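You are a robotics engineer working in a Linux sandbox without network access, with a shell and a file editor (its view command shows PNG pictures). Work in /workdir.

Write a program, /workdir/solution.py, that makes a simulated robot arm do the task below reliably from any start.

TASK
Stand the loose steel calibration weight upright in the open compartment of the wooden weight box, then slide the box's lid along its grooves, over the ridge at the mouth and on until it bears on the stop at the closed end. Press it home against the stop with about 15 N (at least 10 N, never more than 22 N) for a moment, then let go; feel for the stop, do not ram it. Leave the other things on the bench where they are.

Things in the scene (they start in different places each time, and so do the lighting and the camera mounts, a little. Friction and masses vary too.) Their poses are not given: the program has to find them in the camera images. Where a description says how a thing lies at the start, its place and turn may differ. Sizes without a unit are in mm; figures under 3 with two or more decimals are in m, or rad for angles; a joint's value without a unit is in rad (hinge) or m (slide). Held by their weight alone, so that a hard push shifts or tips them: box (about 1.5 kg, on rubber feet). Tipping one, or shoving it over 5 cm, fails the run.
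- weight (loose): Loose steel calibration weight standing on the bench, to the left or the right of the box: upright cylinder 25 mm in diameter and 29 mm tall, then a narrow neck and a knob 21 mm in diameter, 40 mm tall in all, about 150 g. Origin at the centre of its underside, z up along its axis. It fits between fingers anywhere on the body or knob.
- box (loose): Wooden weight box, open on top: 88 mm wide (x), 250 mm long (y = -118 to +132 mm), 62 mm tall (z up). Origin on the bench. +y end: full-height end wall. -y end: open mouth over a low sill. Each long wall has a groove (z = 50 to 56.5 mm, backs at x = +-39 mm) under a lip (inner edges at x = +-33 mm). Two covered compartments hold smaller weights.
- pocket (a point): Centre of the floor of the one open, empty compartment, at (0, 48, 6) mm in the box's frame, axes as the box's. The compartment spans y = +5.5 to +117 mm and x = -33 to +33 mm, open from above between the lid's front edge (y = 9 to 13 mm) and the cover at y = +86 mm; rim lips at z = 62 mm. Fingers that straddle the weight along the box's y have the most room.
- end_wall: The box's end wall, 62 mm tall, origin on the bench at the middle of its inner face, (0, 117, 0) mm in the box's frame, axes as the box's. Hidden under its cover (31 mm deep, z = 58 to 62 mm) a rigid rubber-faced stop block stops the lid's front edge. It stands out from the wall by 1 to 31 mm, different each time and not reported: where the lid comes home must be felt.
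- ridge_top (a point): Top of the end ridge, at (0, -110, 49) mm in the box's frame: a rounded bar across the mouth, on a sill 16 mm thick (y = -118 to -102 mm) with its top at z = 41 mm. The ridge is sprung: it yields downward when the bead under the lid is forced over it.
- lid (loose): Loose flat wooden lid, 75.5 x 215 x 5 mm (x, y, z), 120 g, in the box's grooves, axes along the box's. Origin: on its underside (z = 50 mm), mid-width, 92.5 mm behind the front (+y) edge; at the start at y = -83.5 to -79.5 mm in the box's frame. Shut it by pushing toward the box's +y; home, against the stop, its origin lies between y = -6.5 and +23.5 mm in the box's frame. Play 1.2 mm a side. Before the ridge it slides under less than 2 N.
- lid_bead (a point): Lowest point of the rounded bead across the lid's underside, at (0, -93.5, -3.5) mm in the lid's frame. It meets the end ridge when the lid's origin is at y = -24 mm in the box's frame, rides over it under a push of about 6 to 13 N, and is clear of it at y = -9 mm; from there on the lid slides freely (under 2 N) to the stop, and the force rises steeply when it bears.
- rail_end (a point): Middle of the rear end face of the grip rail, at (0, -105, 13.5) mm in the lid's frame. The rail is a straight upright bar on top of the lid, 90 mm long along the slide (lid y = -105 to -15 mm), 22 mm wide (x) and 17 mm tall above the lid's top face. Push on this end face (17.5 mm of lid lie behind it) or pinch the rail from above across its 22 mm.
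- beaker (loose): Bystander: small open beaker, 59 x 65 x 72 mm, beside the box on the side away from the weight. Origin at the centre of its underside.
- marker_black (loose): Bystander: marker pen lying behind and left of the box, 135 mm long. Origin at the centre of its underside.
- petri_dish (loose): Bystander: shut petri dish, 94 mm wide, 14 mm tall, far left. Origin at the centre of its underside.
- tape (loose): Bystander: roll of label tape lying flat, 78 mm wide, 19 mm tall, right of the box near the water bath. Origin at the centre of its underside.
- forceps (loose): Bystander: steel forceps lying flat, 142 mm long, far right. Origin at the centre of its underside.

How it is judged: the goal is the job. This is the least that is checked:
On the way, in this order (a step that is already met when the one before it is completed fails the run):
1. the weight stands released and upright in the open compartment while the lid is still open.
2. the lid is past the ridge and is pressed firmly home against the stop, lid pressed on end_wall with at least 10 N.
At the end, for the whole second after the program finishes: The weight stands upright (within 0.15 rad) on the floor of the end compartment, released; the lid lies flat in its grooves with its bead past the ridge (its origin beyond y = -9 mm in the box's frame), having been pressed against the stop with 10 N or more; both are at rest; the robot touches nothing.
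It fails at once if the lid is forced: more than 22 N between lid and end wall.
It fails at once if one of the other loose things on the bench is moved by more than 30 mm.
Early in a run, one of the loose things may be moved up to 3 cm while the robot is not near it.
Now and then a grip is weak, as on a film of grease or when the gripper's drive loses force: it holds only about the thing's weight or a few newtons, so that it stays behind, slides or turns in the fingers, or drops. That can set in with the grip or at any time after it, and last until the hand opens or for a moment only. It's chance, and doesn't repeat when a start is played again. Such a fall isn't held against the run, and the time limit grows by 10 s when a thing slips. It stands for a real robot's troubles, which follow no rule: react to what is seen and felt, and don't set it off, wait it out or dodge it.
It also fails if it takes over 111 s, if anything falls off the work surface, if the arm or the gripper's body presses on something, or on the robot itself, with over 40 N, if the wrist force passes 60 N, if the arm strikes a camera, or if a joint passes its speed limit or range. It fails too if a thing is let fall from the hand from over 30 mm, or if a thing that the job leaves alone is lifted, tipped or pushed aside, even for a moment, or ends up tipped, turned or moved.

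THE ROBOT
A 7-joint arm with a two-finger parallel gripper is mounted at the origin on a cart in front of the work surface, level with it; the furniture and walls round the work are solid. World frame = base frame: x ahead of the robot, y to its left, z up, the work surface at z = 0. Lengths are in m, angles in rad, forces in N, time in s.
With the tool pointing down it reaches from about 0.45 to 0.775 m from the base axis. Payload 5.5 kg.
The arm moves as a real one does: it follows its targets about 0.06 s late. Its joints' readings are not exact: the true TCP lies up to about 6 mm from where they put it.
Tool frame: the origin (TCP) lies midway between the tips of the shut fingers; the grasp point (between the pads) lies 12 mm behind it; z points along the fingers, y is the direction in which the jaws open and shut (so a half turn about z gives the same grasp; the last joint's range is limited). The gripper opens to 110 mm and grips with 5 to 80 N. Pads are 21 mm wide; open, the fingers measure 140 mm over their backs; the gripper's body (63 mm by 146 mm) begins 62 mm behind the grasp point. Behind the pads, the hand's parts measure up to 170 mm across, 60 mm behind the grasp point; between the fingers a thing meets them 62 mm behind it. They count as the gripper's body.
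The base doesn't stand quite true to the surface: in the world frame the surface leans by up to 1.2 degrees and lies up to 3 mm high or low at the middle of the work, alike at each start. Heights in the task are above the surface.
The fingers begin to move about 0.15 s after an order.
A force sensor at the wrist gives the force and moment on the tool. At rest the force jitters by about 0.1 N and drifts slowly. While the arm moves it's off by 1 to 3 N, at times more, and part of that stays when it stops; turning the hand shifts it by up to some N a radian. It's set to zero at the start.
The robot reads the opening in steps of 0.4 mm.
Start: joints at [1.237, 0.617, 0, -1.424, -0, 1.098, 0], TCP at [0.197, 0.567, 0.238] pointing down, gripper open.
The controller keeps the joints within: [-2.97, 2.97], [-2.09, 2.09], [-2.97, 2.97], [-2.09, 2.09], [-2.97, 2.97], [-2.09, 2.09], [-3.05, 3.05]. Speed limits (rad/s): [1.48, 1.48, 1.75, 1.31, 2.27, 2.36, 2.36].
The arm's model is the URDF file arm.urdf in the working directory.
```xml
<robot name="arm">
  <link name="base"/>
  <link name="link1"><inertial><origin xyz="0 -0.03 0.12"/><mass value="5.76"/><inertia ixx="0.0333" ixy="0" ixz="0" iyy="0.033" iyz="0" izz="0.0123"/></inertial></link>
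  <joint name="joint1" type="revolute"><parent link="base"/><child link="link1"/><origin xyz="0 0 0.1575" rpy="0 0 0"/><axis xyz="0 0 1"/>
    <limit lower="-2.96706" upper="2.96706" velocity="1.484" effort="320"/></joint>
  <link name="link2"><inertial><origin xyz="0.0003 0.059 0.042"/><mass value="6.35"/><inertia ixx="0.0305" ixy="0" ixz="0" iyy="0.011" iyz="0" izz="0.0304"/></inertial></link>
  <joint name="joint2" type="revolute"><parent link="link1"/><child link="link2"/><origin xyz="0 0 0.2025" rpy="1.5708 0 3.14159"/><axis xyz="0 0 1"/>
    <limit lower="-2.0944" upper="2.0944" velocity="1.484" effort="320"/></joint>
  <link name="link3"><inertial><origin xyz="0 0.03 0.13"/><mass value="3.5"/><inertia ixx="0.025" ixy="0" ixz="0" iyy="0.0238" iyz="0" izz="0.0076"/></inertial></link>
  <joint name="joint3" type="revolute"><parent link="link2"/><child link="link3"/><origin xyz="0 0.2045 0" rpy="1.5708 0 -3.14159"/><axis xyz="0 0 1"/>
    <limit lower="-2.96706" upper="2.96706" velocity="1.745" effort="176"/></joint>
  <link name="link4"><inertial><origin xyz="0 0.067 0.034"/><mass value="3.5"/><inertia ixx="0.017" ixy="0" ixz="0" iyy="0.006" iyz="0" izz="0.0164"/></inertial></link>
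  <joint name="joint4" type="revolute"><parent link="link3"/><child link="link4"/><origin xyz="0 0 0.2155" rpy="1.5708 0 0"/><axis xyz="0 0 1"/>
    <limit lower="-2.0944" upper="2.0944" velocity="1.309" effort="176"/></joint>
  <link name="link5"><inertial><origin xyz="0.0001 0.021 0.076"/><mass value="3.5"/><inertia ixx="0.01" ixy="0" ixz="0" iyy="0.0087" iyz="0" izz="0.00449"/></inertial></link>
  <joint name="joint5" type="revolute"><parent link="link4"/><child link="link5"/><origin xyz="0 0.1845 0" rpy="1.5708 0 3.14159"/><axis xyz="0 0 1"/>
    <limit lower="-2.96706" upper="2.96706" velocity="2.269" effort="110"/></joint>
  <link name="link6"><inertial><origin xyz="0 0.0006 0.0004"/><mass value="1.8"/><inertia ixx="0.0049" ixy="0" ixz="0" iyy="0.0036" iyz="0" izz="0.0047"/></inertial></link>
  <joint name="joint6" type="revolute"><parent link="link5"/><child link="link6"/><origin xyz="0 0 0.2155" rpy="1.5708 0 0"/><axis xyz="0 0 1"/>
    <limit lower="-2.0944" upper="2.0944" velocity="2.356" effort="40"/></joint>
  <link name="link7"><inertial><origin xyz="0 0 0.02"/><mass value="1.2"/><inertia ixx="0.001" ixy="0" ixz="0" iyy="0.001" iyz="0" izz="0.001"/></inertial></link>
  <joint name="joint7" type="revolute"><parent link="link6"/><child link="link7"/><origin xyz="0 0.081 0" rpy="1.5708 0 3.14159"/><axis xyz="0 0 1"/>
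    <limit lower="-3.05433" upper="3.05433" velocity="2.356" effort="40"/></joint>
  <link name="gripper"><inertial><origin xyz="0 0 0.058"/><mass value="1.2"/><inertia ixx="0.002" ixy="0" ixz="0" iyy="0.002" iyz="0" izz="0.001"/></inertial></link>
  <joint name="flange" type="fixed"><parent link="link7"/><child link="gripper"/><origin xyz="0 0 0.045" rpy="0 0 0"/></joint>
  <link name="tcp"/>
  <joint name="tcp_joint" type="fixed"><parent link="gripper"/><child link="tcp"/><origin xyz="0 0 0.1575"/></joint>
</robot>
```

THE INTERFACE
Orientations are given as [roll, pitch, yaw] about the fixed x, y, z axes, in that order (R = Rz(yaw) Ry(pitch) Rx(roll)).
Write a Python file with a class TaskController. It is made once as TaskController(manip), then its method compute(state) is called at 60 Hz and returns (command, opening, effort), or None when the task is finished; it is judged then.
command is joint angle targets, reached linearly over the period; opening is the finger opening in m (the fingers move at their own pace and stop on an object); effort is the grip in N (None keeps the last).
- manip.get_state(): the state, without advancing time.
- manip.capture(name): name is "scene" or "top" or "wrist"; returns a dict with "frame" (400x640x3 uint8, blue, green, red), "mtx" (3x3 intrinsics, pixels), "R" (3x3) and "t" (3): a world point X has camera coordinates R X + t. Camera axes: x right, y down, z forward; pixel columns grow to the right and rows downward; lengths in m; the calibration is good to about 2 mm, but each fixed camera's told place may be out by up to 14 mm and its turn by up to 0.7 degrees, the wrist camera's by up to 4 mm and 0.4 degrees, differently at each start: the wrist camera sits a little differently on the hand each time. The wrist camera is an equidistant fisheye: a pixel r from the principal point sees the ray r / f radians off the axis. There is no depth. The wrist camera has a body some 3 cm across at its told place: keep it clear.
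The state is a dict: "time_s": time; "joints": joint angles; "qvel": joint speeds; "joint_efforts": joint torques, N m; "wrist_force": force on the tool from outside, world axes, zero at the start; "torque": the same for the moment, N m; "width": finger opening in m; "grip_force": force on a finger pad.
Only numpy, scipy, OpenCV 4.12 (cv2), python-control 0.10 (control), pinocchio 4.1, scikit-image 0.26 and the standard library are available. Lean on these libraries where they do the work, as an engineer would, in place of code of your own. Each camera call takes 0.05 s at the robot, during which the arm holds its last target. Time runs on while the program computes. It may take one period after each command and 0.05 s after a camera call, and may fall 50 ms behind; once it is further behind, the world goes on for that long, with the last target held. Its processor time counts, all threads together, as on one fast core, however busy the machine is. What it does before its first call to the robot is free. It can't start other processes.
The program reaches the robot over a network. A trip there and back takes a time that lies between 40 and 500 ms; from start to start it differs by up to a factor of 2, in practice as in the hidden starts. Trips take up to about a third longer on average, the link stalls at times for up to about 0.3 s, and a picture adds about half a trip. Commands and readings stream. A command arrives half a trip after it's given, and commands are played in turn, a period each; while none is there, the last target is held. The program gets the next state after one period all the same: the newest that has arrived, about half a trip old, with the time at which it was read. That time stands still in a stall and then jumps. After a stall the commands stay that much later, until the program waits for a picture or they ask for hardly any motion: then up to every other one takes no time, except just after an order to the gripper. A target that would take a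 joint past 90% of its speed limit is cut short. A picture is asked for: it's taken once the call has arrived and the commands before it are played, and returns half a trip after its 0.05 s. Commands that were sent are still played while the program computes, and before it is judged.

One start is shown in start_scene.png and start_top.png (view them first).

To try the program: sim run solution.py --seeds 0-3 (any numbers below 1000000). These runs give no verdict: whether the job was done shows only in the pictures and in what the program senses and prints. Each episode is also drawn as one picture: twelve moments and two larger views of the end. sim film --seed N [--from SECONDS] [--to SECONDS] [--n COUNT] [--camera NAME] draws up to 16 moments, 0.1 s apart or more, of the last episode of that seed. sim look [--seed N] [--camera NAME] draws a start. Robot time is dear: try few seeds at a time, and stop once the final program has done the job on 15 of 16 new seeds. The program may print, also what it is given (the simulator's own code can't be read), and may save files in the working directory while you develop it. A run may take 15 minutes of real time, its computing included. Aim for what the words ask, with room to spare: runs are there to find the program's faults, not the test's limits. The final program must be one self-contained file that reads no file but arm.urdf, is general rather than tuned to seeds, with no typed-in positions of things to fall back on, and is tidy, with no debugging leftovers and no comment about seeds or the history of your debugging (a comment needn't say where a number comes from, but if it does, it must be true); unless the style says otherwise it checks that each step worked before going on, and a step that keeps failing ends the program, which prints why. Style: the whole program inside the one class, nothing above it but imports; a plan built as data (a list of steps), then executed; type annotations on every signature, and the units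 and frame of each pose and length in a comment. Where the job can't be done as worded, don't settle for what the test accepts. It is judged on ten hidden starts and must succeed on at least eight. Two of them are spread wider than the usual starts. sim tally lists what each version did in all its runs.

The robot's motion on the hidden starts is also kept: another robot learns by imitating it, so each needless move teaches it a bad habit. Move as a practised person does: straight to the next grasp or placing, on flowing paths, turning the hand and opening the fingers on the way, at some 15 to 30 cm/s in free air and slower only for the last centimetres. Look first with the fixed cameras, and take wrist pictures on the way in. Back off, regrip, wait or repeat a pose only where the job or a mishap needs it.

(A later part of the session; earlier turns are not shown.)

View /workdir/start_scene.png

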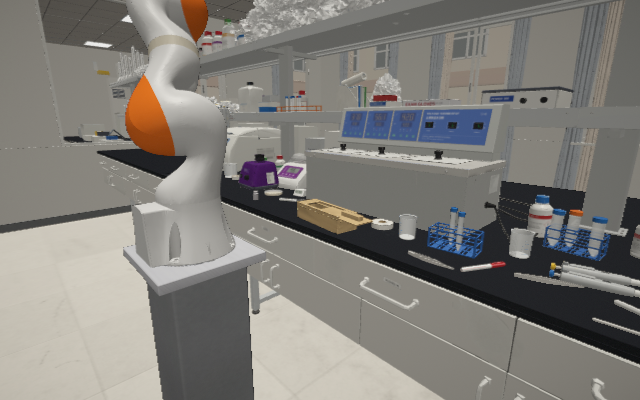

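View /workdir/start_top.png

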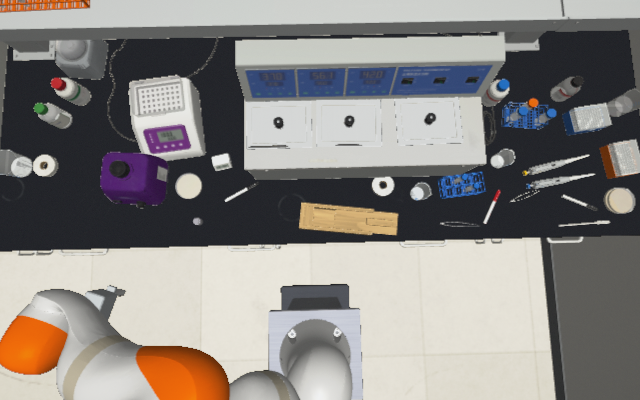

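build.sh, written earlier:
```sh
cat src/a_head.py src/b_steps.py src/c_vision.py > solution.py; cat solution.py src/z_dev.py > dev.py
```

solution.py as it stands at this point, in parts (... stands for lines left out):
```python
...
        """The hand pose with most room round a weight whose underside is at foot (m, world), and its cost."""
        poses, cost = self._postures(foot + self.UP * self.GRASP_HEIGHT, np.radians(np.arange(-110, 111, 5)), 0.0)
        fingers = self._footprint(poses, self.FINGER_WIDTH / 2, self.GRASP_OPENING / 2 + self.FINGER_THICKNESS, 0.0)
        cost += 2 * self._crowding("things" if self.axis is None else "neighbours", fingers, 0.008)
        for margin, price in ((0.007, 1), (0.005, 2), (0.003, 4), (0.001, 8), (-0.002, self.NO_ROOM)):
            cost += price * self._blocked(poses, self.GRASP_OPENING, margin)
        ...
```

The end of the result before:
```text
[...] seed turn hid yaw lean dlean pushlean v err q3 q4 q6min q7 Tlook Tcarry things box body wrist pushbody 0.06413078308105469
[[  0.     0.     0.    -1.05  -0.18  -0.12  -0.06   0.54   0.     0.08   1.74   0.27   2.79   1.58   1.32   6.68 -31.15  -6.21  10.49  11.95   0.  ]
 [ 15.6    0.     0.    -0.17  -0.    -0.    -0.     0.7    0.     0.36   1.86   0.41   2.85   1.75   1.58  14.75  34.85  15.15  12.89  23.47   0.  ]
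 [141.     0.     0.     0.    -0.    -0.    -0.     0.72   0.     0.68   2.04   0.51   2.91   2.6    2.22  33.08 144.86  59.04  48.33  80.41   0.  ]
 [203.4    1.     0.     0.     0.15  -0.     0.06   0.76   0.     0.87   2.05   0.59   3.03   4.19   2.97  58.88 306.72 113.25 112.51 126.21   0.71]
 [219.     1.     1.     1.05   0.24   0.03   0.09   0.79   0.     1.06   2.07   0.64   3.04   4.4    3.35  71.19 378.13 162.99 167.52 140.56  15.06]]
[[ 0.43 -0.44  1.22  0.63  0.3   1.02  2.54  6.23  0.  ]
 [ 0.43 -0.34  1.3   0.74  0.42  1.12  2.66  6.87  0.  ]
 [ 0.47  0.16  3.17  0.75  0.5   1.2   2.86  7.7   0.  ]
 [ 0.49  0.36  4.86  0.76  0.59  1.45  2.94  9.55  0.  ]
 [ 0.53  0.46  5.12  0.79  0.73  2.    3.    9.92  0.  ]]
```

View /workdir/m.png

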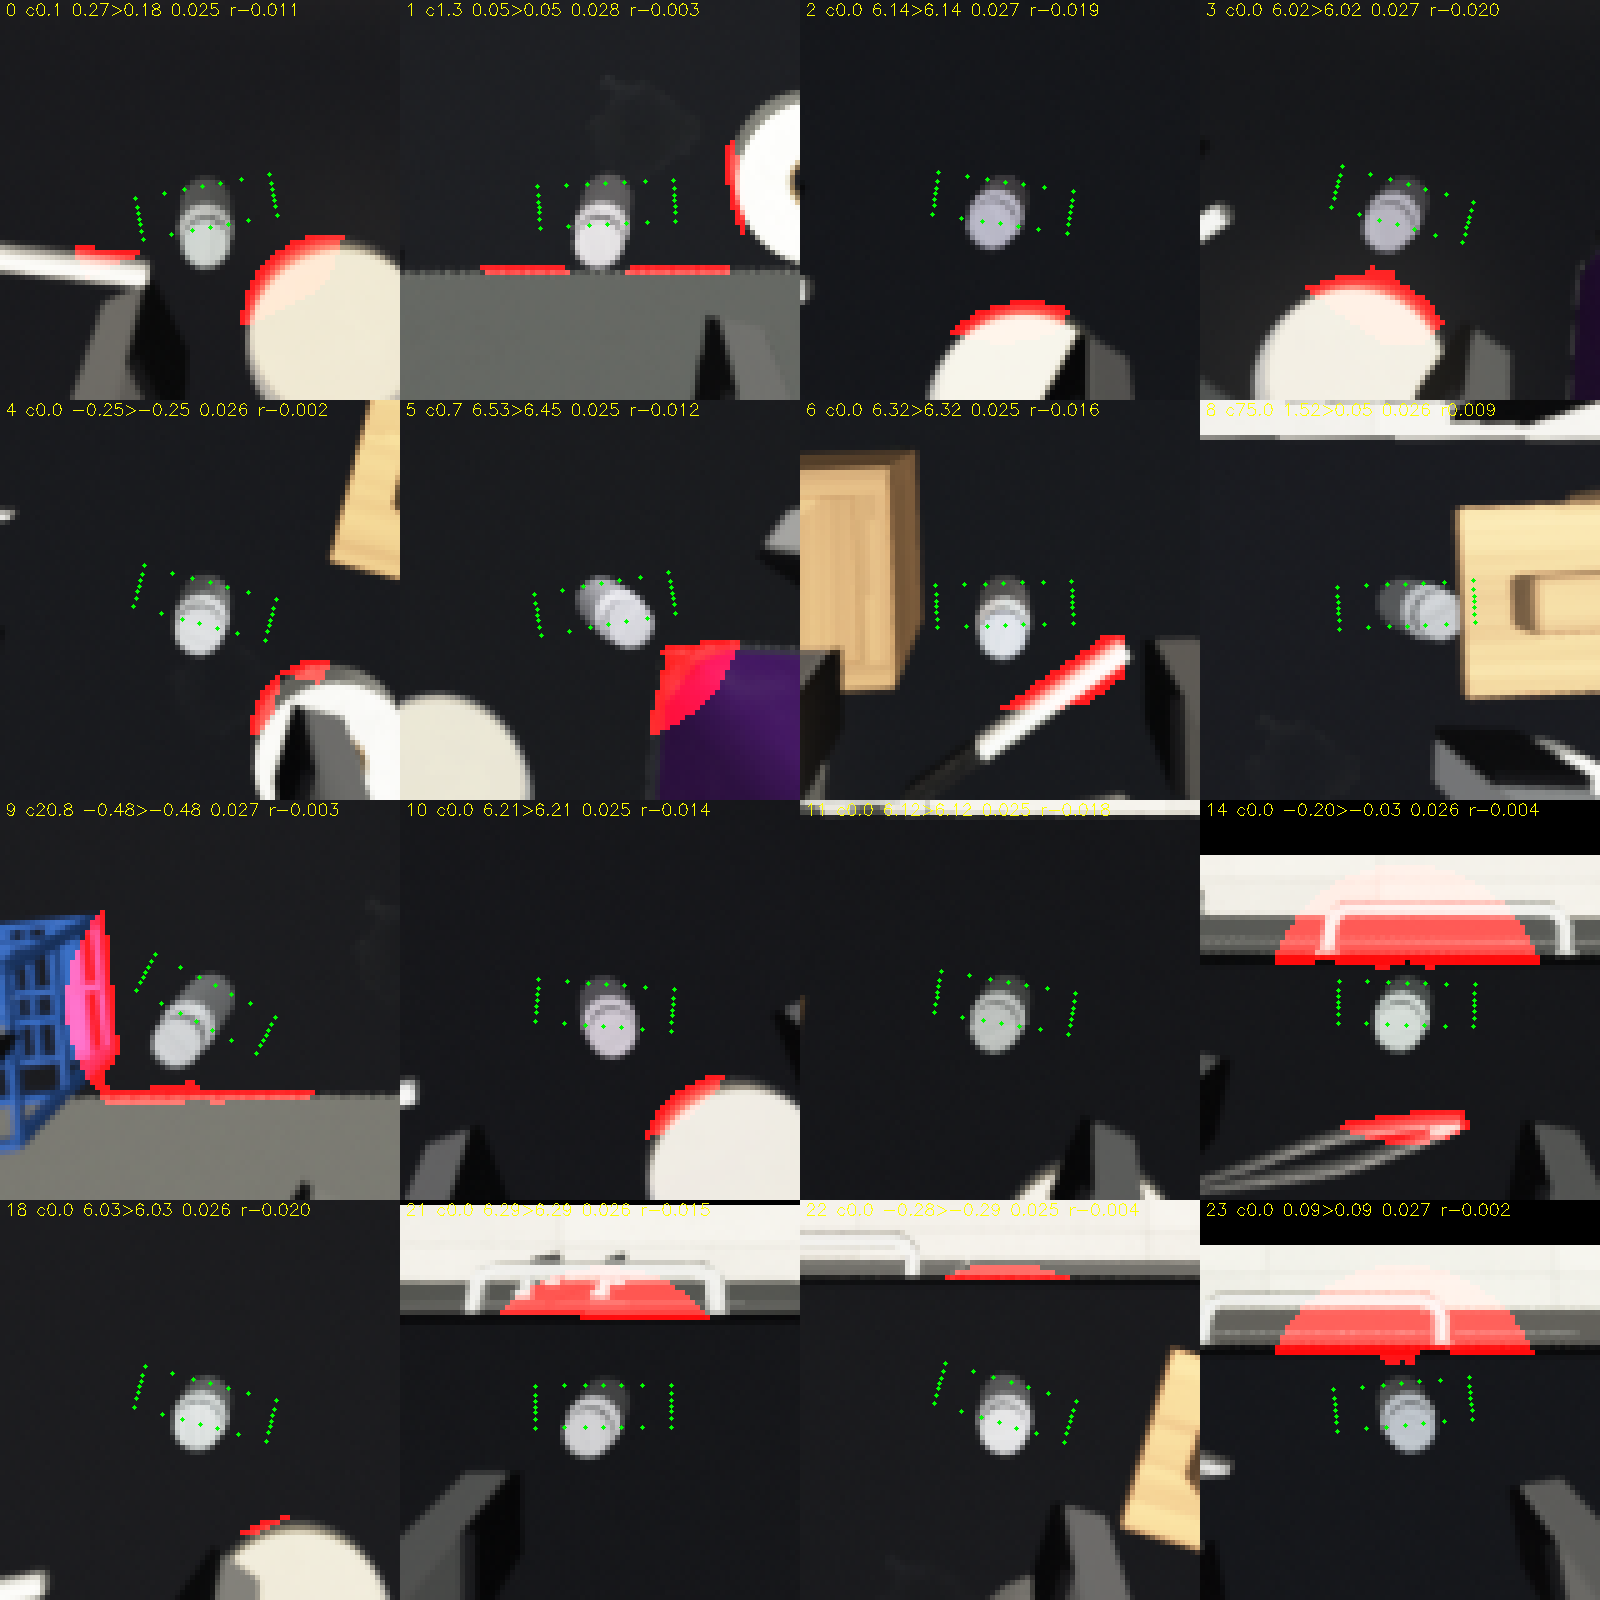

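```bash
cd /workdir; sed -i 's/fingers, 0.008)$/fingers, 0.008).clip(max=15)/' src/b_steps.py; sh build.sh; awk 'length>120{print FILENAME": "FNR": "length}' solution.py; wc -l solution.py; sed -n 1,440p solution.py
```

```bash
cd /workdir; sed -n 441,700p solution.py
```

```text
solution.py: 231: 122
solution.py: 515: 125
solution.py: 538: 121
solution.py: 787: 122
solution.py: 1032: 123
1046 solution.py
import itertools
from typing import Any, Callable, Generator

import cv2
import numpy as np
import pinocchio as pin
from scipy import linalg, ndimage, optimize
from skimage import feature, measure


class TaskController:
    """Stands the calibration weight in the weight box, slides the lid shut and presses it home.

    A hand pose is [x, y, z, yaw, lean]: the TCP in m in the world frame; the heading of the tool's x axis in rad,
    not wrapped; and the lean in rad of the hand about the jaws' axis, positive towards its camera. The hand works
    with its camera on the robot's side, away from the apparatus that stands behind the box.
    """

    Step = Generator[None, None, str | None]  # yields once a period; returns what went wrong, or None
    Leg = tuple[np.ndarray, float]  # a hand pose and the speed towards it, m/s

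    RATE = 60  # Hz
    TRIES = 4  # failures of one step that end the program

    # The box: (min, max) along x, y and z in m in the box's frame; for lid and rail, y is from the lid's origin.
    CASE = ((-0.044, 0.044), (-0.118, 0.132), (0.0, 0.062))
    LID = ((-0.03775, 0.03775), (-0.1225, 0.0925), (0.050, 0.055))
    RAIL = ((-0.011, 0.011), (-0.105, -0.015), (0.055, 0.072))
    POCKET = ((-0.033, 0.033), (0.0055, 0.086), (0.006, 0.062))  # the part of the compartment not under the cover
    # Places of the lid's origin, m along the box's y.
    LID_OPEN, RIDGE_START, RIDGE_END, HOME_FIRST, HOME_LAST = -0.0815, -0.024, -0.009, -0.0065, 0.0235

    # The weight's two cylinders: radius and (bottom, top) in m, in its own frame.
    BODY, KNOB = (0.0125, (0.0, 0.029)), (0.0105, (0.033, 0.040))
    WEIGHT_HEIGHT = 0.040  # m

    # The hand and arm, lengths in m.
    FINGER_THICKNESS, FINGER_WIDTH, PAD_THICKNESS = 0.015, 0.021, 0.003
    WRIST_HEIGHT = 0.2835  # from the TCP back to the centre of the wrist
    WRIST_REACH = (0.42, 0.76)  # distances from the base axis to the wrist that keep the elbow well in range
    LOOK_OPENING, GRASP_OPENING, RELEASE_OPENING = 0.080, 0.038, 0.033
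    GRIP, LIGHT_GRIP = 16.0, 5.0  # N

    # Heights of the TCP, m above the surface.
    LOOK_HEIGHT, CARRY_HEIGHT, CLEAR_HEIGHT, PUSH_HEIGHT, GRASP_HEIGHT = 0.125, 0.112, 0.092, 0.061, 0.009

    FAST, NEAR, SLOW = 0.28, 0.14, 0.05  # m/s: in free air, near things, for the last centimetre
    LEAN_SPEED = 0.9  # rad/s
    JOINT_SHARE = 0.72  # of the joints' speed limits
    PRESS = 15.0  # N
    PRESS_STIFFNESS = 11e3  # N/m, of arm, lid and stop together
    PRESS_LEAD, LANDING_LEAD = 0.00125, 0.0006  # m, how far the target may run ahead when feeling for stop or floor
    CELL = 0.0025  # m, side of a cell of the bench map
    NO_ROOM = 60.0  # the cost from which a hand pose counts as a collision
    PATCH = 0.07  # m, side of a square of bench searched at a time in a wrist picture
    UP = np.array([0.0, 0.0, 1.0])

    def __init__(self, manip: Any) -> None:
        self.manip = manip
        self.model = pin.buildModelFromUrdf("arm.urdf")
        self.data = self.model.createData()
        self.tcp = self.model.getFrameId("tcp")
        # Centres of the map's cells, m in the world frame: the strip of bench the arm can work on.
        self.cells = np.stack(np.meshgrid(np.arange(0.32, 0.68, self.CELL), np.arange(-0.62, 0.62, self.CELL),
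                                          indexing="ij"), axis=-1)
        self.gaps: dict[str, np.ndarray] = {}  # per cell, m to the nearest of a kind of obstacle; negative inside
        self.map_shift = np.zeros(2)  # m, world: where the wrist camera saw a thing, less where the map has it
        self.eye_shift: np.ndarray | None = None  # m, tool frame: true less told place of the wrist camera
        self.box = np.eye(4)  # pose of the box in the world frame, m
        self.lid_y = self.LID_OPEN  # the lid's origin, m along the box's y
        self.lid_moved = False
        self.foot = np.zeros(3)  # m, world frame: the point under the weight, seen or expected
        self.axis: np.ndarray | None = None  # the weight's axis in world axes; None while it has not been sighted
        self.side = 0.0  # sign of the box's y on the side where the weight was first sighted; 0 until then
        self.ruled_out: list[np.ndarray] = []  # m, world frame: places where the weight was looked for in vain
        self.dropped = False  # whether the weight may have fallen, and so may lie or be on the box
        self.holding = False
        self.turn = 0.0  # rad, 0 or a full turn: which way round the wrist brings its camera to the robot's side
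        self.rest_force = np.zeros(3)  # N, world axes: the sensor's reading with the hand touching nothing
        self.state = manip.get_state()
        self.q = np.array(self.state["joints"])  # joint targets, rad
        tool = self._tool(self.q)
        self.pose = np.r_[tool[:3, 3], np.arctan2(tool[1, 0], tool[0, 0]) % (2 * np.pi), 0.0]  # the target hand pose
        self.home = self.pose  # from here the arm hides nothing from the top camera
        self.opening, self.grip = self.LOOK_OPENING, self.GRIP  # m, N

        def always() -> bool:
            return True

        def empty_handed() -> bool:
            return not self.holding

        def holding() -> bool:
            return self.holding

        def loose() -> bool:
            return not self.holding and not self._weight_is_placed()

        def lid_in_way() -> bool:
            return self.holding and self._lid_covers_pocket()

        self.plan = [  # name, action, whether it is needed, the step to go back to if it fails
            ("survey the bench", self._survey, always, "survey the bench"),
            ("sight the weight", self._sight_weight, empty_handed, "survey the bench"),
            ("uncover the weight", self._uncover_weight, self._lid_hides_weight, "survey the bench"),
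            ("right the weight", self._right_weight, self._weight_is_toppled, "sight the weight"),
            ("grasp the weight", self._grasp_weight, loose, "sight the weight"),
            ("reopen the lid", self._reopen_lid, lid_in_way, "sight the weight"),
            ("carry the weight", self._carry_weight, holding, "sight the weight"),
            ("stand the weight", self._stand_weight, holding, "sight the weight"),
            ("slide the lid", self._slide_lid, always, "slide the lid"),
            ("press the lid home", self._press_lid, always, "slide the lid"),
            ("withdraw", self._withdraw, always, "withdraw"),
        ]
        self.run = self._execute()

    def compute(self, state: dict) -> tuple[np.ndarray, float, float] | None:
        self.state = state
        if self.holding and not self._hand_is_empty():
            self.foot = self._on_box(*self._in_box(self._tool(state["joints"])[:3, 3])[:2], 0)
        try:
            next(self.run)
        except StopIteration:
            return None
        return self.q, self.opening, self.grip

    def _execute(self) -> Step:
        """Works through the plan, going back when a step fails and giving up when one keeps failing."""
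        names = [step[0] for step in self.plan]
        failures = dict.fromkeys(names, 0)
        index = 0
        while index < len(self.plan):
            name, action, needed, back_to = self.plan[index]
            try:
                fault = (yield from action()) if needed() else None
            except RuntimeError as refusal:  # a move that the arm cannot make
                fault = str(refusal)
            if fault is None:
                index += 1
                continue
            failures[name] += 1
            print(f"Could not {name}: {fault}.")
            if failures[name] == self.TRIES:
                print(f"Giving up: that step has failed {self.TRIES} times.")
                return fault
            index = names.index(back_to)
        return None

    # ------------------------------------------------------------------ the steps

    def _survey(self) -> Step:
        """Finds the box, the weight and the obstacles from above."""
        if self.pose is not self.home:
            yield from self._move(*self._rise(self.LOOK_HEIGHT), (self.home, self.FAST))
        shot = self._shoot("top")
        if not self._find_box(shot):
            return "the top camera shows no box"
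        discs = self._find_discs(shot) if self.gaps else self._map_bench(shot)
        discs = [disc for disc in discs if all(np.linalg.norm(disc - place) > 0.02 for place in self.ruled_out)]
        hidden = self._pocket() if self.dropped else self._on_box(0, self.LID_OPEN + self.RAIL[1][0], 0)
        self.foot = discs[0] if discs else hidden
        sites = (self.foot, self._pocket(), self._on_box(0, self.lid_y + self.LID[1][0], 0))
        self.turn = min((2 * np.pi, 0.0), key=lambda turn: sum(
            self._overturn(site, turn + self._box_yaw()) ** 2 for site in sites) - 0.01 * turn)
        return None

    def _sight_weight(self) -> Step:
        """Hovers where the weight is expected and finds it in a wrist picture."""
        expected, self.axis = self.foot, None
        pose, _ = self._grasp_pose(expected)
        pose[:3] += (-0.015, 0, self.LOOK_HEIGHT - self.GRASP_HEIGHT)
        legs = self._rise(self.CLEAR_HEIGHT)
        yield from self._move(*legs, (pose, self.FAST), opening=self.LOOK_OPENING, after=len(legs))
        shot = self._shoot("wrist")
        if self._box_gap(expected[:2]) < (0.2 if self.dropped else 0.09):
            self._fit_box(shot, keep_level=self.dropped)
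        steps = (-1, 0, 1) if self.dropped else (-0.5, 0.5)
        feet = [expected + self.PATCH * np.array([x, y, 0]) for x, y in itertools.product(steps, steps)]
        if self.dropped:
            feet += [foot + self.UP * self.LID[2][1] for foot in feet if self._box_gap(foot[:2]) < self.PATCH / 2]
        if self._spot_weight(shot, feet, self.dropped) and self.dropped:
            shot = yield from self._await_rest()
        if self.axis is not None:
            self._map_neighbours(shot)
            if not self.side:
                self._learn_from_first_sighting(expected)
        elif not self._lid_hides_weight():
            self.ruled_out.append(expected)
            return "it is not where it was expected"
        return None

    def _uncover_weight(self) -> Step:
        """Slides the lid up to the ridge, off a weight that stands under or hard by its overhang."""
        target = self.RIDGE_START - 0.004
        yield from self._move(*self._legs_to_rail(), (self._push_pose(target), self.NEAR / 2),
                              (self._push_pose(target - 0.005), self.SLOW), opening=0.0)
        self.lid_y, self.lid_moved = target, True
        return (yield from self._sight_weight())

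    def _right_weight(self) -> Step:
        """Takes a toppled weight to a clear spot and stands it up there in quarter turns.

        For each quarter turn the hand grips it leaning one way and sets it down leaning the other.
        """
        hold = 0.014  # m from the weight's underside to the fingertips, along its axis
        if self.axis[2]:  # upside down
            tips, heights = 0.014, (self.WEIGHT_HEIGHT - hold, self.BODY[0], hold)  # m above the surface
            pose, cost = self._grasp_pose(self.foot + self.UP * (tips - self.GRASP_HEIGHT))
            lean = np.pi / 4
        else:
            tips, heights = 0.008, (self.BODY[0], hold)
            heading = np.arctan2(self.axis[1], self.axis[0])
            turns = (heading - self._box_yaw() + np.pi / 2) % np.pi - np.pi / 2 + np.pi * np.arange(-1, 2)
            place = self.foot + self.axis * (hold - self.WEIGHT_HEIGHT / 2) + self.UP * tips
            poses, costs = self._postures(place, turns, 0.0)
            pose, cost = poses[costs.argmin()], costs.min()
            lean = -np.pi / 4 * np.sign(np.cos(pose[3] - heading))  # first towards the knob
        spot = self._clear_spot()
        if spot is None or cost > self.NO_ROOM or self._blocked(pose, self.RELEASE_OPENING, 0.0):
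            return "the hand has no room for it"

        def at_spot(height: float, angle: float) -> np.ndarray:
            return spot + (0, 0, height, 0, angle)

        self.opening = self.RELEASE_OPENING if self._blocked(pose, self.GRASP_OPENING, 0.002) else self.GRASP_OPENING
        fault = (yield from self._grip_at(pose, *self._legs_down_to(pose))) or (yield from self._set_down(
            at_spot(tips + 0.005, pose[4]), *self._rise(self.CARRY_HEIGHT),
            (at_spot(self.CARRY_HEIGHT, pose[4]), self.FAST)))
        spot[2] = self.pose[2] - tips + 0.0005  # the bench as felt
        for before, after in itertools.pairwise(heights):
            fault = fault or (yield from self._grip_at(at_spot(before, lean), (self._raised(self.pose, 0.01), self.SLOW)))
            fault = fault or (yield from self._set_down(at_spot(after, -lean), (at_spot(0.04, lean), self.NEAR),
                                                        (at_spot(0.04, -lean), self.NEAR)))
        yield from self._move((self._raised(self.pose, 0.04), self.NEAR))
        fault = fault or (yield from self._sight_weight())
        return fault or ("it is still not upright" if self._weight_is_toppled() else None)

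    def _grasp_weight(self) -> Step:
        """Comes down round the weight and grips its body."""
        pose, cost = self._grasp_pose(self.foot)
        if cost > self.NO_ROOM:
            return "the hand has no room round it"
        self.opening = self.GRASP_OPENING
        return (yield from self._grip_at(pose, *self._legs_down_to(pose)))

    def _reopen_lid(self) -> Step:
        """With the weight in hand, pushes the lid back by the front of its rail."""
        height = self.PUSH_HEIGHT + self.GRASP_HEIGHT
        start = self.lid_y + self.RAIL[1][1] + self.BODY[0] + self.FINGER_THICKNESS + 0.008
        end = self.LID_OPEN + self.RAIL[1][1] + self.BODY[0] + 0.001
        poses = [np.r_[self._on_box(0, y, z), self.turn + self._box_yaw(), self.pose[4]]
                 for y, z in ((start, self.CARRY_HEIGHT), (start, height), (end, height))]
        yield from self._move(*self._rise(self.CARRY_HEIGHT), (poses[0], self.FAST), (poses[1], self.NEAR),
                              (poses[2], self.NEAR / 2), until=self._hand_is_empty)
        _, y, z = self._in_box(self.pose[:3])
        if z < height + 0.005:
            self.lid_y = min(self.LID_OPEN + y - end, self.lid_y)
        return self._check_hold()

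    def _carry_weight(self) -> Step:
        """Lifts the weight and brings it over the open compartment."""
        pose = self._raised(self._stand_pose(), self.CARRY_HEIGHT - self.GRASP_HEIGHT - self.POCKET[2][0])
        yield from self._move(*self._rise(self.CARRY_HEIGHT), (pose, self.FAST), until=self._hand_is_empty)
        return self._check_hold()

    def _stand_weight(self) -> Step:
        """Lowers the weight until it meets the compartment's floor, lets go, and looks at it on the way out."""
        shot = self._shoot("wrist")
        if self._hand_is_empty():
            return self._check_hold()
        if not self._fit_box(shot):
            return "the box is not where it was expected"
        if self._lid_covers_pocket():
            return "the lid is in the way"
        sag = self._sag(shot)
        if self.state["width"] < self.BODY[0] + self.KNOB[0]:
            sag = max(sag, self.KNOB[1][0] - self.GRASP_HEIGHT)
        pose = self._raised(self._stand_pose(), sag if sag < 0.004 else sag + 0.008)  # a slid weight is felt down
        fault = yield from self._set_down(pose, (self._raised(pose, 0.075 - sag), self.NEAR))
        if fault:
            return fault
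        view = np.r_[self._on_box(0, 0, self.CLEAR_HEIGHT + 0.008), self.pose[3:]]
        yield from self._move(*self._rise(self.CLEAR_HEIGHT), (view, self.FAST), opening=0.0, after=1)
        shot = self._shoot("wrist")
        self._fit_box(shot)
        if not (self._spot_weight(shot, [self._pocket()], True) and self._weight_is_placed()):
            self.dropped = True
            return "it is not seen standing in the compartment"
        print("The weight stands in the compartment.")
        return None

    def _slide_lid(self) -> Step:
        """Pushes the rail's end with the shut fingers until the bead is over the ridge."""
        self.grip, legs = self.GRIP, self._legs_to_rail()
        if self.lid_y < self.RIDGE_START - 0.008:
            legs.append((self._push_pose(self.RIDGE_START - 0.004), self.NEAR / 1.5))
        if self.lid_y < self.RIDGE_END - 0.004:
            legs.append((self._push_pose(self.RIDGE_END - 0.001), self.SLOW / 2))

        def jammed() -> bool:
            low = self._in_box(self._tool(self.state["joints"])[:3, 3])[2] < self.RAIL[2][1]
            return low and self._force(self.box[:3, 1]) > 24

        yield from self._move(*legs, opening=0.0, until=jammed)
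        if jammed():
            return (yield from self._recheck_lid("it jams"))
        return None

    def _press_lid(self) -> Step:
        """Feels for the stop and holds the lid against it.

        Readings come late, so until the stop is felt the target may lead the last reading only by as much as
        the arm's give turns into a safe force. From the first touch on, the force is trimmed slowly.
        """
        along = self.box[:3, 1]
        origin = self._push_pose(0.0)[:3]  # m, world: the TCP when the lid's origin is at y = 0 in the box's frame
        touching, held, clock = 0.0, 0.0, self.state["time_s"]  # s
        for _ in range(25 * self.RATE):
            lid_y = (self._tool(self.state["joints"])[:3, 3] - origin) @ along
            force = self._force(along)
            fresh, clock = self.state["time_s"] > clock, self.state["time_s"]
            touching = touching + 1 / self.RATE if force > 4 and lid_y > self.RIDGE_END - 0.002 else 0.0
            held = held + fresh / self.RATE if touching and abs(force - self.PRESS) < 2 else 0.0
            if held > 0.7:
                print(f"The lid is home at y = {lid_y * 1e3:.0f} mm in the box's frame, pressed with {force:.1f} N.")
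                return None
            if lid_y > self.HOME_LAST + 0.008:
                return (yield from self._recheck_lid("no stop is felt"))
            if not touching:
                speed = self._creep_speed((self.pose[:3] - origin) @ along - lid_y, self.PRESS_LEAD)
            elif fresh and (touching > 0.4 or force > self.PRESS):
                speed = (self.PRESS - force) / self.PRESS_STIFFNESS / 0.7
            else:
                speed = 0.0
            yield from self._go(self.pose + np.r_[along * speed / self.RATE, 0, 0])
        return (yield from self._recheck_lid("the force does not settle"))

    def _withdraw(self) -> Step:
        """Backs off the rail and lifts the hand clear."""
        back = self.pose - np.r_[0.012 * self.box[:3, 1], 0, 0]
        yield from self._move((self._raised(back, 0.003), self.SLOW), (self._raised(back, 0.06), self.NEAR))
        return None

    def _recheck_lid(self, fault: str) -> Step:
        """After a failed push, backs off and measures box and lid afresh; passes the fault on."""
        self.lid_y = min(self._in_box(self.pose[:3])[1] + self.FINGER_THICKNESS - self.RAIL[1][0], self.HOME_LAST)
        yield from self._withdraw()
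        self.lid_moved = True
        self._fit_box(self._shoot("wrist"))
        return fault

    def _grip_at(self, pose: np.ndarray, *approach: Leg) -> Step:
        """Moves to a hand pose and grips the weight's body there; grips anew if the grip is felt to be weak."""
        def firm() -> bool:
            return self.state["grip_force"] > self.GRIP / 2

        yield from self._move(*approach, (pose, self.SLOW))
        for _ in range(2):
            self.opening, self.grip = 0.0, self.GRIP
            yield from self._wait(1.2, lambda: firm() or self._hand_is_empty())
            self.holding = firm() and abs(self.state["width"] - 2 * self.BODY[0]) < 0.002
            if self.holding:
                return None
            missed = self._hand_is_empty()
            yield from self._let_go()
            if missed:
                break
        self.dropped = True
        return "the fingers did not close firmly on its body"

    def _set_down(self, pose: np.ndarray, *approach: Leg) -> Step:
        """Lowers the held weight to the hand pose at which it should land, feels on down until it has, and lets go.

        The grip is eased for the last centimetre, so that the pads give way if the weight lands early.
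        """
        width = self.state["width"]

        def slipped() -> bool:
            return self.state["width"] < width - 0.002 or self._hand_is_empty()

        yield from self._move(*approach, (self._raised(pose, 0.014), self.NEAR), (self._raised(pose, 0.003), self.SLOW),
                              (self._raised(pose, -0.0015), self.SLOW / 3),
                              grip=self.LIGHT_GRIP, after=len(approach) + 1, until=slipped)
        for _ in range(15 * self.RATE):
            height = self._tool(self.state["joints"])[2, 3]
            if slipped():
                self.grip = self.GRIP
                yield from self._wait(0.3, self._hand_is_empty)
                return self._check_hold() or "it slid in the fingers"
            if self._force(-self.UP) > 3.5 and height < self.pose[2] + 0.003:
                return (yield from self._let_go())
            if height < pose[2] - 0.02:
                break
            speed = self._creep_speed(height - self.pose[2], self.LANDING_LEAD)
            yield from self._go(self._raised(self.pose, -speed / self.RATE))
        return "nothing is felt under it"

    @staticmethod
    def _creep_speed(ahead: float, lead: float) -> float:
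        """Speed (m/s) for a target that is ahead (m) of the last reading and may be no more than lead (m) ahead."""
        return float(np.clip((lead - ahead) / 0.05, 0, 0.008))

    def _let_go(self) -> Step:
        """Opens the fingers a little and waits until they are off the weight."""
        self.opening, self.holding = self.RELEASE_OPENING, False
        yield from self._wait(2.0, lambda: self.state["width"] > self.RELEASE_OPENING - 0.005)

    def _check_hold(self) -> str | None:
        """The fault to report if the weight has left the fingers."""
        if not self._hand_is_empty():
            return None
        self.holding, self.dropped = False, True
        return "it slipped from the fingers"

    def _learn_from_first_sighting(self, expected: np.ndarray) -> None:
        """Takes the map's error and the bench's level from the weight, which the map had at expected (m, world)."""
        _, y, z = self._in_box(self.foot)
        self.side, self.map_shift = np.sign(y), (self.foot - expected)[:2]
        # The bench's height under the box, its slope and the sighting share the difference by their variances.
        height, slope, sighting = 0.0025 ** 2, 0.012 ** 2, 0.002 ** 2
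        gain = z / (height + slope * y ** 2 + sighting)
        self.box = self.box @ pin.SE3(pin.rpy.rpyToMatrix(gain * slope * y, 0, 0), self.UP * gain * height).homogeneous

    def _await_rest(self) -> Generator[None, None, dict]:
        """Looks at a fallen weight until it no longer rocks or rolls; returns the last picture."""
        for _ in range(5):
            before = self.foot
            yield
            shot = self._shoot("wrist")
            if not self._spot_weight(shot, [before], True):
                break
            if np.linalg.norm((self.foot - before)[:2]) < 0.002:
                return shot
        self.axis = None
        return shot

    def _spot_weight(self, shot: dict, feet: list[np.ndarray], toppled: bool) -> bool:
        """Sets self.foot and self.axis from a wrist picture; False if it does not show the weight near those feet."""
        match, centre, axis = self._find_weight(shot, feet, toppled)
        if match < (0.68 if toppled and self._box_gap(centre[:2]) > 0 else 0.6):
```

```text
            return False
        if toppled:  # by now the heights of bench and box tell the depth better than the outline's size does
            rise = self._box_top(centre[:2]) + self._centre_height(axis) - self._in_box(centre)[2]
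            if abs(rise) > 0.025:
                return False
            sight = centre - shot["eye"]
            centre = centre + sight * rise / sight[2]
        self.axis = -axis if self.dropped and axis[2] and self._is_upside_down(shot, centre) else axis
        self.foot = centre - self.UP * self._centre_height(self.axis)
        return True

    # ------------------------------------------------------------------ the state of the job

    def _hand_is_empty(self) -> bool:
        return self.state["width"] < 0.017

    def _weight_is_toppled(self) -> bool:
        return not self.holding and self.axis is not None and self.axis[2] < 0.5

    def _weight_is_placed(self) -> bool:
        x, y, z = self._in_box(self.foot)
        inside = abs(x) < self.POCKET[0][1] and self.POCKET[1][0] < y < self.POCKET[1][1] and z < self.LID[2][0] / 2
        return inside and not self.holding and self.axis is not None and not self._weight_is_toppled()

    def _lid_hides_weight(self) -> bool:
        """Whether the weight is out of sight under the open lid, or the lid leaves the fingers no room beside it."""
        _, y, z = self._in_box(self.foot)
        if self.holding or self.lid_y > self.RIDGE_START - 0.02 or y > self.CASE[1][0] or z > self.LID[2][0] / 2:
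            return False
        gap = self._box_gap(self.foot[:2])
        if self.axis is None:
            return gap < 0.03
        pose, _ = self._grasp_pose(self.foot)
        return gap < self.BODY[0] + 0.003 or self._blocked(pose, self.GRASP_OPENING, 0.003)

    def _lid_covers_pocket(self) -> bool:
        return self.lid_y > self.LID_OPEN + 0.007

    def _box_yaw(self) -> float:
        """Heading of the box's x axis in the world frame, rad."""
        return float(np.arctan2(self.box[1, 0], self.box[0, 0]))

    def _on_box(self, x: float, y: float, z: float) -> np.ndarray:
        """A point of the box's frame in the world frame, m."""
        return (self.box @ (x, y, z, 1))[:3]

    def _in_box(self, points: np.ndarray) -> np.ndarray:
        """World points in the box's frame, m."""
        return (points - self.box[:3, 3]) @ self.box[:3, :3]

    def _pocket(self) -> np.ndarray:
        """The compartment's floor midway between the open lid's front edge and the cover, m, world frame."""
        edge = np.clip(self.lid_y, self.LID_OPEN - 0.005, self.LID_OPEN + 0.007) + self.LID[1][1]
        return self._on_box(0, (edge + self.POCKET[1][1]) / 2, self.POCKET[2][0])

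    # ------------------------------------------------------------------ choosing hand poses

    @staticmethod
    def _footprint(poses: np.ndarray, half_x: float, half_y: float, height: float, ahead: float = 0.0,
                   oval: bool = False) -> np.ndarray:
        """Plan view (..., n, 2; m, world) of a section of the hand in hand poses.

        The section is half_x by half_y, height behind the TCP and ahead of it along x (m, tool frame).
        """
        angles = np.arange(24) * np.pi / 12
        rim = np.c_[np.cos(angles), np.sin(angles)]
        rim = (rim if oval else rim / np.abs(rim).max(axis=1, keepdims=True)) * (half_x, half_y) + (ahead, 0)
        yaw, lean = poses[..., 3:4], poses[..., 4:5]
        turned = (rim[:, 0] * np.cos(lean) - height * np.sin(lean) + 1j * rim[:, 1]) * np.exp(1j * yaw)
        return poses[..., None, :2] + np.stack([turned.real, turned.imag], axis=-1)

    def _sections(self, poses: np.ndarray) -> list[np.ndarray]:
        """Footprints (m, world) of the gripper's body, the camera, the flange and the wrist in hand poses."""
        return [self._footprint(poses, 0.032, 0.073, 0.074), self._footprint(poses, 0.02, 0.03, 0.138, ahead=-0.079),
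                self._footprint(poses, 0.05, 0.05, 0.165, oval=True), self._footprint(poses, 0.065, 0.065, 0.215, oval=True)]

    def _box_gap(self, points: np.ndarray) -> np.ndarray:
        """Distance in plan view from world points (..., 2) to the box with its lid, m; negative inside."""
        local = (points - self.box[:2, 3]) @ self.box[:2, :2]
        gaps = []
        for extent, shift in ((self.CASE, 0.0), (self.LID, self.lid_y)):
            beyond = np.abs(local - np.mean(extent[:2], axis=1) - (0, shift)) - np.ptp(extent[:2], axis=1) / 2
            gaps.append(np.linalg.norm(np.maximum(beyond, 0), axis=-1) + np.minimum(beyond.max(axis=-1), 0))
        return np.minimum(*gaps)

    def _box_top(self, points: np.ndarray) -> np.ndarray:
        """Height (m above the bench) of the box's topmost surface at world points (..., 2)."""
        x, y = np.moveaxis((points - self.box[:2, 3]) @ self.box[:2, :2], -1, 0)
        top = np.zeros_like(x)
        trough = (self.POCKET[0], (self.CASE[1][0], self.POCKET[1][1]), (0.0, self.POCKET[2][0]))
        for extent, shift in ((self.CASE, 0.0), (trough, 0.0), (self.LID, self.lid_y), (self.RAIL, self.lid_y)):
            over = (np.abs(x) < extent[0][1]) & (y - shift > extent[1][0]) & (y - shift < extent[1][1])
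            top = np.where(over, extent[2][1] if extent is trough else np.maximum(top, extent[2][1]), top)
        return top

    def _blocked(self, poses: np.ndarray, opening: float, margin: float) -> np.ndarray:
        """Whether the box is within margin (m) of the fingers at an opening (m) in hand poses."""
        fingers = self._footprint(poses, self.FINGER_WIDTH / 2 + margin, opening / 2 + self.FINGER_THICKNESS + margin, 0)
        top = self._box_top(fingers).max(axis=-1)
        return (top > 0.01) & (top > self._in_box(poses[..., :3])[..., 2])

    def _crowding(self, kind: str, points: np.ndarray, margin: float) -> np.ndarray:
        """Cost of footprints (..., n, 2; m, world) coming nearer than margin (m) to mapped obstacles of a kind.

        The top map's shift may be that camera's error or a move of the weight alone, so both readings count.
        """
        cost = 0.0
        for shift, share in ((0.0, 1.0),) if kind == "neighbours" else ((self.map_shift, 0.7), (0.0, 0.3)):
            cells = np.moveaxis((points - shift - self.cells[0, 0]) / self.CELL, -1, 0)
            gap = ndimage.map_coordinates(self.gaps[kind], cells, order=1, mode="nearest").min(axis=-1)
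            cost = cost + share * (np.maximum(margin - gap, 0) / 0.005) ** 2
        return cost

    def _overturn(self, place: np.ndarray, yaw: np.ndarray | float) -> np.ndarray:
        """How far (rad, signed, smooth) the last joint would pass its comfortable range with the elbow upright."""
        angle = np.arctan2(place[..., 1], place[..., 0]) + np.pi - yaw
        return np.sign(angle) * np.logaddexp(0, 10 * (np.abs(angle) - 2.85)) / 10

    def _postures(self, place: np.ndarray, turns: np.ndarray, lean: float) -> tuple[np.ndarray, np.ndarray]:
        """Hand poses at a place (m, world), turned from the box's heading (rad), and what each costs.

        The cost counts nearness to the apparatus, joints near their limits and straying from the lean (rad).
        """
        grid = np.array(list(itertools.product(turns, lean + np.arange(-0.3, 0.31, 0.03))))
        poses = np.c_[np.tile(place, (len(grid), 1)), self.turn + self._box_yaw() + grid[:, 0], grid[:, 1]]
        cost = grid[:, 0] ** 2 + 30 * (grid[:, 1] - lean) ** 2 + 1e3 * np.maximum(np.abs(grid[:, 1]) - 0.25, 0)
        cost += 100 * np.maximum(np.abs(self._overturn(place, poses[:, 3])) - 0.7, 0)
        wrist = self._footprint(poses, 0.0, 0.0, self.WRIST_HEIGHT)[:, 0]
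        cost += 2e4 * np.maximum(self.WRIST_REACH[0] - np.linalg.norm(wrist, axis=1), 0)
        cost += sum(self._crowding("apparatus", section, 0.012) for section in self._sections(poses))
        return poses, cost

    def _grasp_pose(self, foot: np.ndarray) -> tuple[np.ndarray, float]:
        """The hand pose with most room round a weight whose underside is at foot (m, world), and its cost."""
        poses, cost = self._postures(foot + self.UP * self.GRASP_HEIGHT, np.radians(np.arange(-110, 111, 5)), 0.0)
        fingers = self._footprint(poses, self.FINGER_WIDTH / 2, self.GRASP_OPENING / 2 + self.FINGER_THICKNESS, 0.0)
        cost += 2 * self._crowding("things" if self.axis is None else "neighbours", fingers, 0.008).clip(max=15)
        for margin, price in ((0.007, 1), (0.005, 2), (0.003, 4), (0.001, 8), (-0.002, self.NO_ROOM)):
            cost += price * self._blocked(poses, self.GRASP_OPENING, margin)
        return poses[cost.argmin()], cost.min()

    def _clear_spot(self) -> np.ndarray | None:
        """A hand pose on the bench from which the hand has room to lean an eighth of a turn both ways."""
        poses = np.array([(x, y, 0, np.arctan2(y, x) + np.pi + turn, 0) for turn in np.arange(-1.2, 1.3, 0.2)
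                          for x in np.arange(0.43, 0.54, 0.02) for y in np.arange(-0.46, 0.47, 0.02)])
        poses = poses[self._in_box(poses[:, :3])[:, 1] * self.side >= 0]  # the tall beaker stands on the other side
        cost = np.linalg.norm(poses[:, :2] - self.pose[:2], axis=1)
        cost += 3 * self._crowding("things", self._footprint(poses, 0.03, 0.04, 0.0), 0.01)
        for lean in (-np.pi / 4, np.pi / 4):
            leaning = poses + (0, 0, 0, 0, lean)
            reach = np.linalg.norm(self._footprint(leaning, 0.0, 0.0, self.WRIST_HEIGHT)[:, 0], axis=1)
            cost += self.NO_ROOM * ((reach < self.WRIST_REACH[0]) | (reach > self.WRIST_REACH[1]))
            body, camera, *wrist = self._sections(leaning)
            cost += sum(self._crowding("apparatus", section, 0.02) for section in (body, camera, *wrist))
            for low in (body, camera) if lean > 0 else (body,):
                cost += self._crowding("things", low, 0.0).clip(max=3)
                cost += (np.maximum(0.02 - self._box_gap(low).min(axis=1), 0) / 0.005) ** 2
        pose = poses[cost.argmin()]
        return self._raised(pose, -self._in_box(pose[:3])[2]) if cost.min() < self.NO_ROOM / 4 else None

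    def _stand_pose(self) -> np.ndarray:
        """The hand pose that stands the held weight in the compartment, jaws along the box."""
        poses, cost = self._postures(self._pocket() + self.UP * self.GRASP_HEIGHT, np.zeros(1), self.pose[4])
        return poses[cost.argmin()]

    def _push_pose(self, lid_y: float) -> np.ndarray:
        """The hand pose in which the back of the shut fingers has the lid's origin at lid_y (m along the box's y)."""
        def place(y: float) -> np.ndarray:
            return self._on_box(0, y + self.RAIL[1][0] - self.FINGER_THICKNESS, self.PUSH_HEIGHT)

        ends = [self._postures(place(y), np.zeros(1), 0.0) for y in (self.LID_OPEN - 0.01, self.HOME_LAST)]
        return np.r_[place(lid_y), ends[0][0][(ends[0][1] + ends[1][1]).argmin(), 3:]]

    def _legs_down_to(self, pose: np.ndarray) -> list[Leg]:
        """The way from the hover to just above a grasp: across while above the box, then straight down."""
        above = max(self.CLEAR_HEIGHT - 0.006 - self._in_box(pose[:3])[2], 0.05)
        return [(self._raised(pose, above), self.NEAR), (self._raised(pose, 0.012), self.NEAR)]

    def _legs_to_rail(self) -> list[Leg]:
        """The way over the rail and down behind its end."""
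        behind = self._push_pose(self.lid_y - 0.012)
        return [*self._rise(self.CLEAR_HEIGHT),
                (self._raised(self._push_pose(self.lid_y - 0.016), self.CLEAR_HEIGHT - self.PUSH_HEIGHT), self.FAST),
                (behind, self.NEAR / 1.5), (self._push_pose(self.lid_y + 0.002), self.SLOW)]

    def _rise(self, height: float) -> list[Leg]:
        """The leg straight up to a height (m above the surface), or none if the hand is about there already."""
        rise = height - self._in_box(self.pose[:3])[2]
        return [(self._raised(self.pose, rise), self.NEAR * 1.3)] if rise > 0.01 else []

    @staticmethod
    def _raised(pose: np.ndarray, rise: float) -> np.ndarray:
        """A hand pose moved up by rise, m."""
        return pose + (0, 0, rise, 0, 0)

    # ------------------------------------------------------------------ moving and sensing

    def _tool(self, joints: np.ndarray) -> np.ndarray:
        """Pose (4x4, m) of the tool in the world frame."""
        pin.framesForwardKinematics(self.model, self.data, np.asarray(joints))
        return self.data.oMf[self.tcp].homogeneous.copy()

    def _solve(self, pose: np.ndarray, near: np.ndarray) -> np.ndarray:
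        """Joint angles (rad) for a hand pose, starting from nearby ones."""
        q, free = near.copy(), [0, 1, 3, 4, 5, 6]
        q[2] = -self._overturn(pose[:3], pose[3]) / 0.85  # swinging the elbow out keeps the last joint in range
        rotation = pin.rpy.rpyToMatrix(np.pi, -pose[4], pose[3])
        for _ in range(10):
            tool = self._tool(q)
            error = np.r_[pose[:3] - tool[:3, 3], pin.log3(rotation @ tool[:3, :3].T)]
            if np.abs(error).max() < 1e-6:
                break
            jacobian = pin.computeFrameJacobian(self.model, self.data, q, self.tcp, pin.LOCAL_WORLD_ALIGNED)[:, free]
            q[free] += np.linalg.solve(jacobian.T @ jacobian + 1e-5 * np.eye(6), jacobian.T @ error)
        return np.clip(q, self.model.lowerPositionLimit + 0.01, self.model.upperPositionLimit - 0.01)

    def _go(self, pose: np.ndarray) -> Step:
        """Makes a nearby hand pose the target for one period."""
        self.pose, self.q = pose, self._solve(pose, self.q)
        yield

    def _path(self, legs: tuple[Leg, ...]) -> tuple[np.ndarray, list[int]]:
        """Hand poses along the legs, one per period, and the period at which each leg starts.

        The path bends round the part of the room too near the base, and slows where a joint would be too fast.
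        """
        poses, times, starts, q = [self.pose], [0.0], [], self.q
        for end, speed in legs:
            starts.append(int(times[-1] * self.RATE))
            pieces = int(np.max(np.abs(end - poses[-1]) / (0.02, 0.02, 0.02, 0.15, 0.1))) + 1
            for pose in np.linspace(poses[-1], end, pieces + 1)[1:]:
                wrist = self._footprint(pose, 0.0, 0.0, self.WRIST_HEIGHT)[0]
                pose[:2] += wrist * max(self.WRIST_REACH[0] / np.linalg.norm(wrist) - 1, 0)
                before, q = q, self._solve(pose, q)
                if np.linalg.norm(self._tool(q)[:3, 3] - pose[:3]) > 0.003:
                    raise RuntimeError("the way there is out of the arm's reach")
                times.append(times[-1] + max(np.linalg.norm((pose - poses[-1])[:3]) / speed,
                                             abs(pose[4] - poses[-1][4]) / self.LEAN_SPEED,
                                             np.max(np.abs(q - before) / self.model.velocityLimit) / self.JOINT_SHARE))
                poses.append(pose)
        ticks = np.arange(int(times[-1] * self.RATE) + 2) / self.RATE
        return np.stack([np.interp(ticks, times, column) for column in np.transpose(poses)], axis=1), starts

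    def _move(self, *legs: Leg, opening: float | None = None, grip: float | None = None, after: int = 0,
              until: Callable[[], bool] | None = None) -> Step:
        """Runs through the legs in one flowing move, or stops where it is if until() comes true.

        A new opening (m) or grip (N) is ordered once the given number of legs is done.
        """
        path, starts = self._path(legs)
        window = np.hanning(25) / np.hanning(25).sum()  # a moving average rounds the corners and eases the ends
        padded = np.pad(path, ((len(window) // 2,) * 2, (0, 0)), mode="edge")
        for tick, pose in enumerate(ndimage.convolve1d(padded, window, axis=0, mode="nearest")[2:-1]):
            if tick == starts[after]:
                self.opening = self.opening if opening is None else opening
                self.grip = self.grip if grip is None else grip
            if until is not None and until():
                break
            yield from self._go(pose)
```

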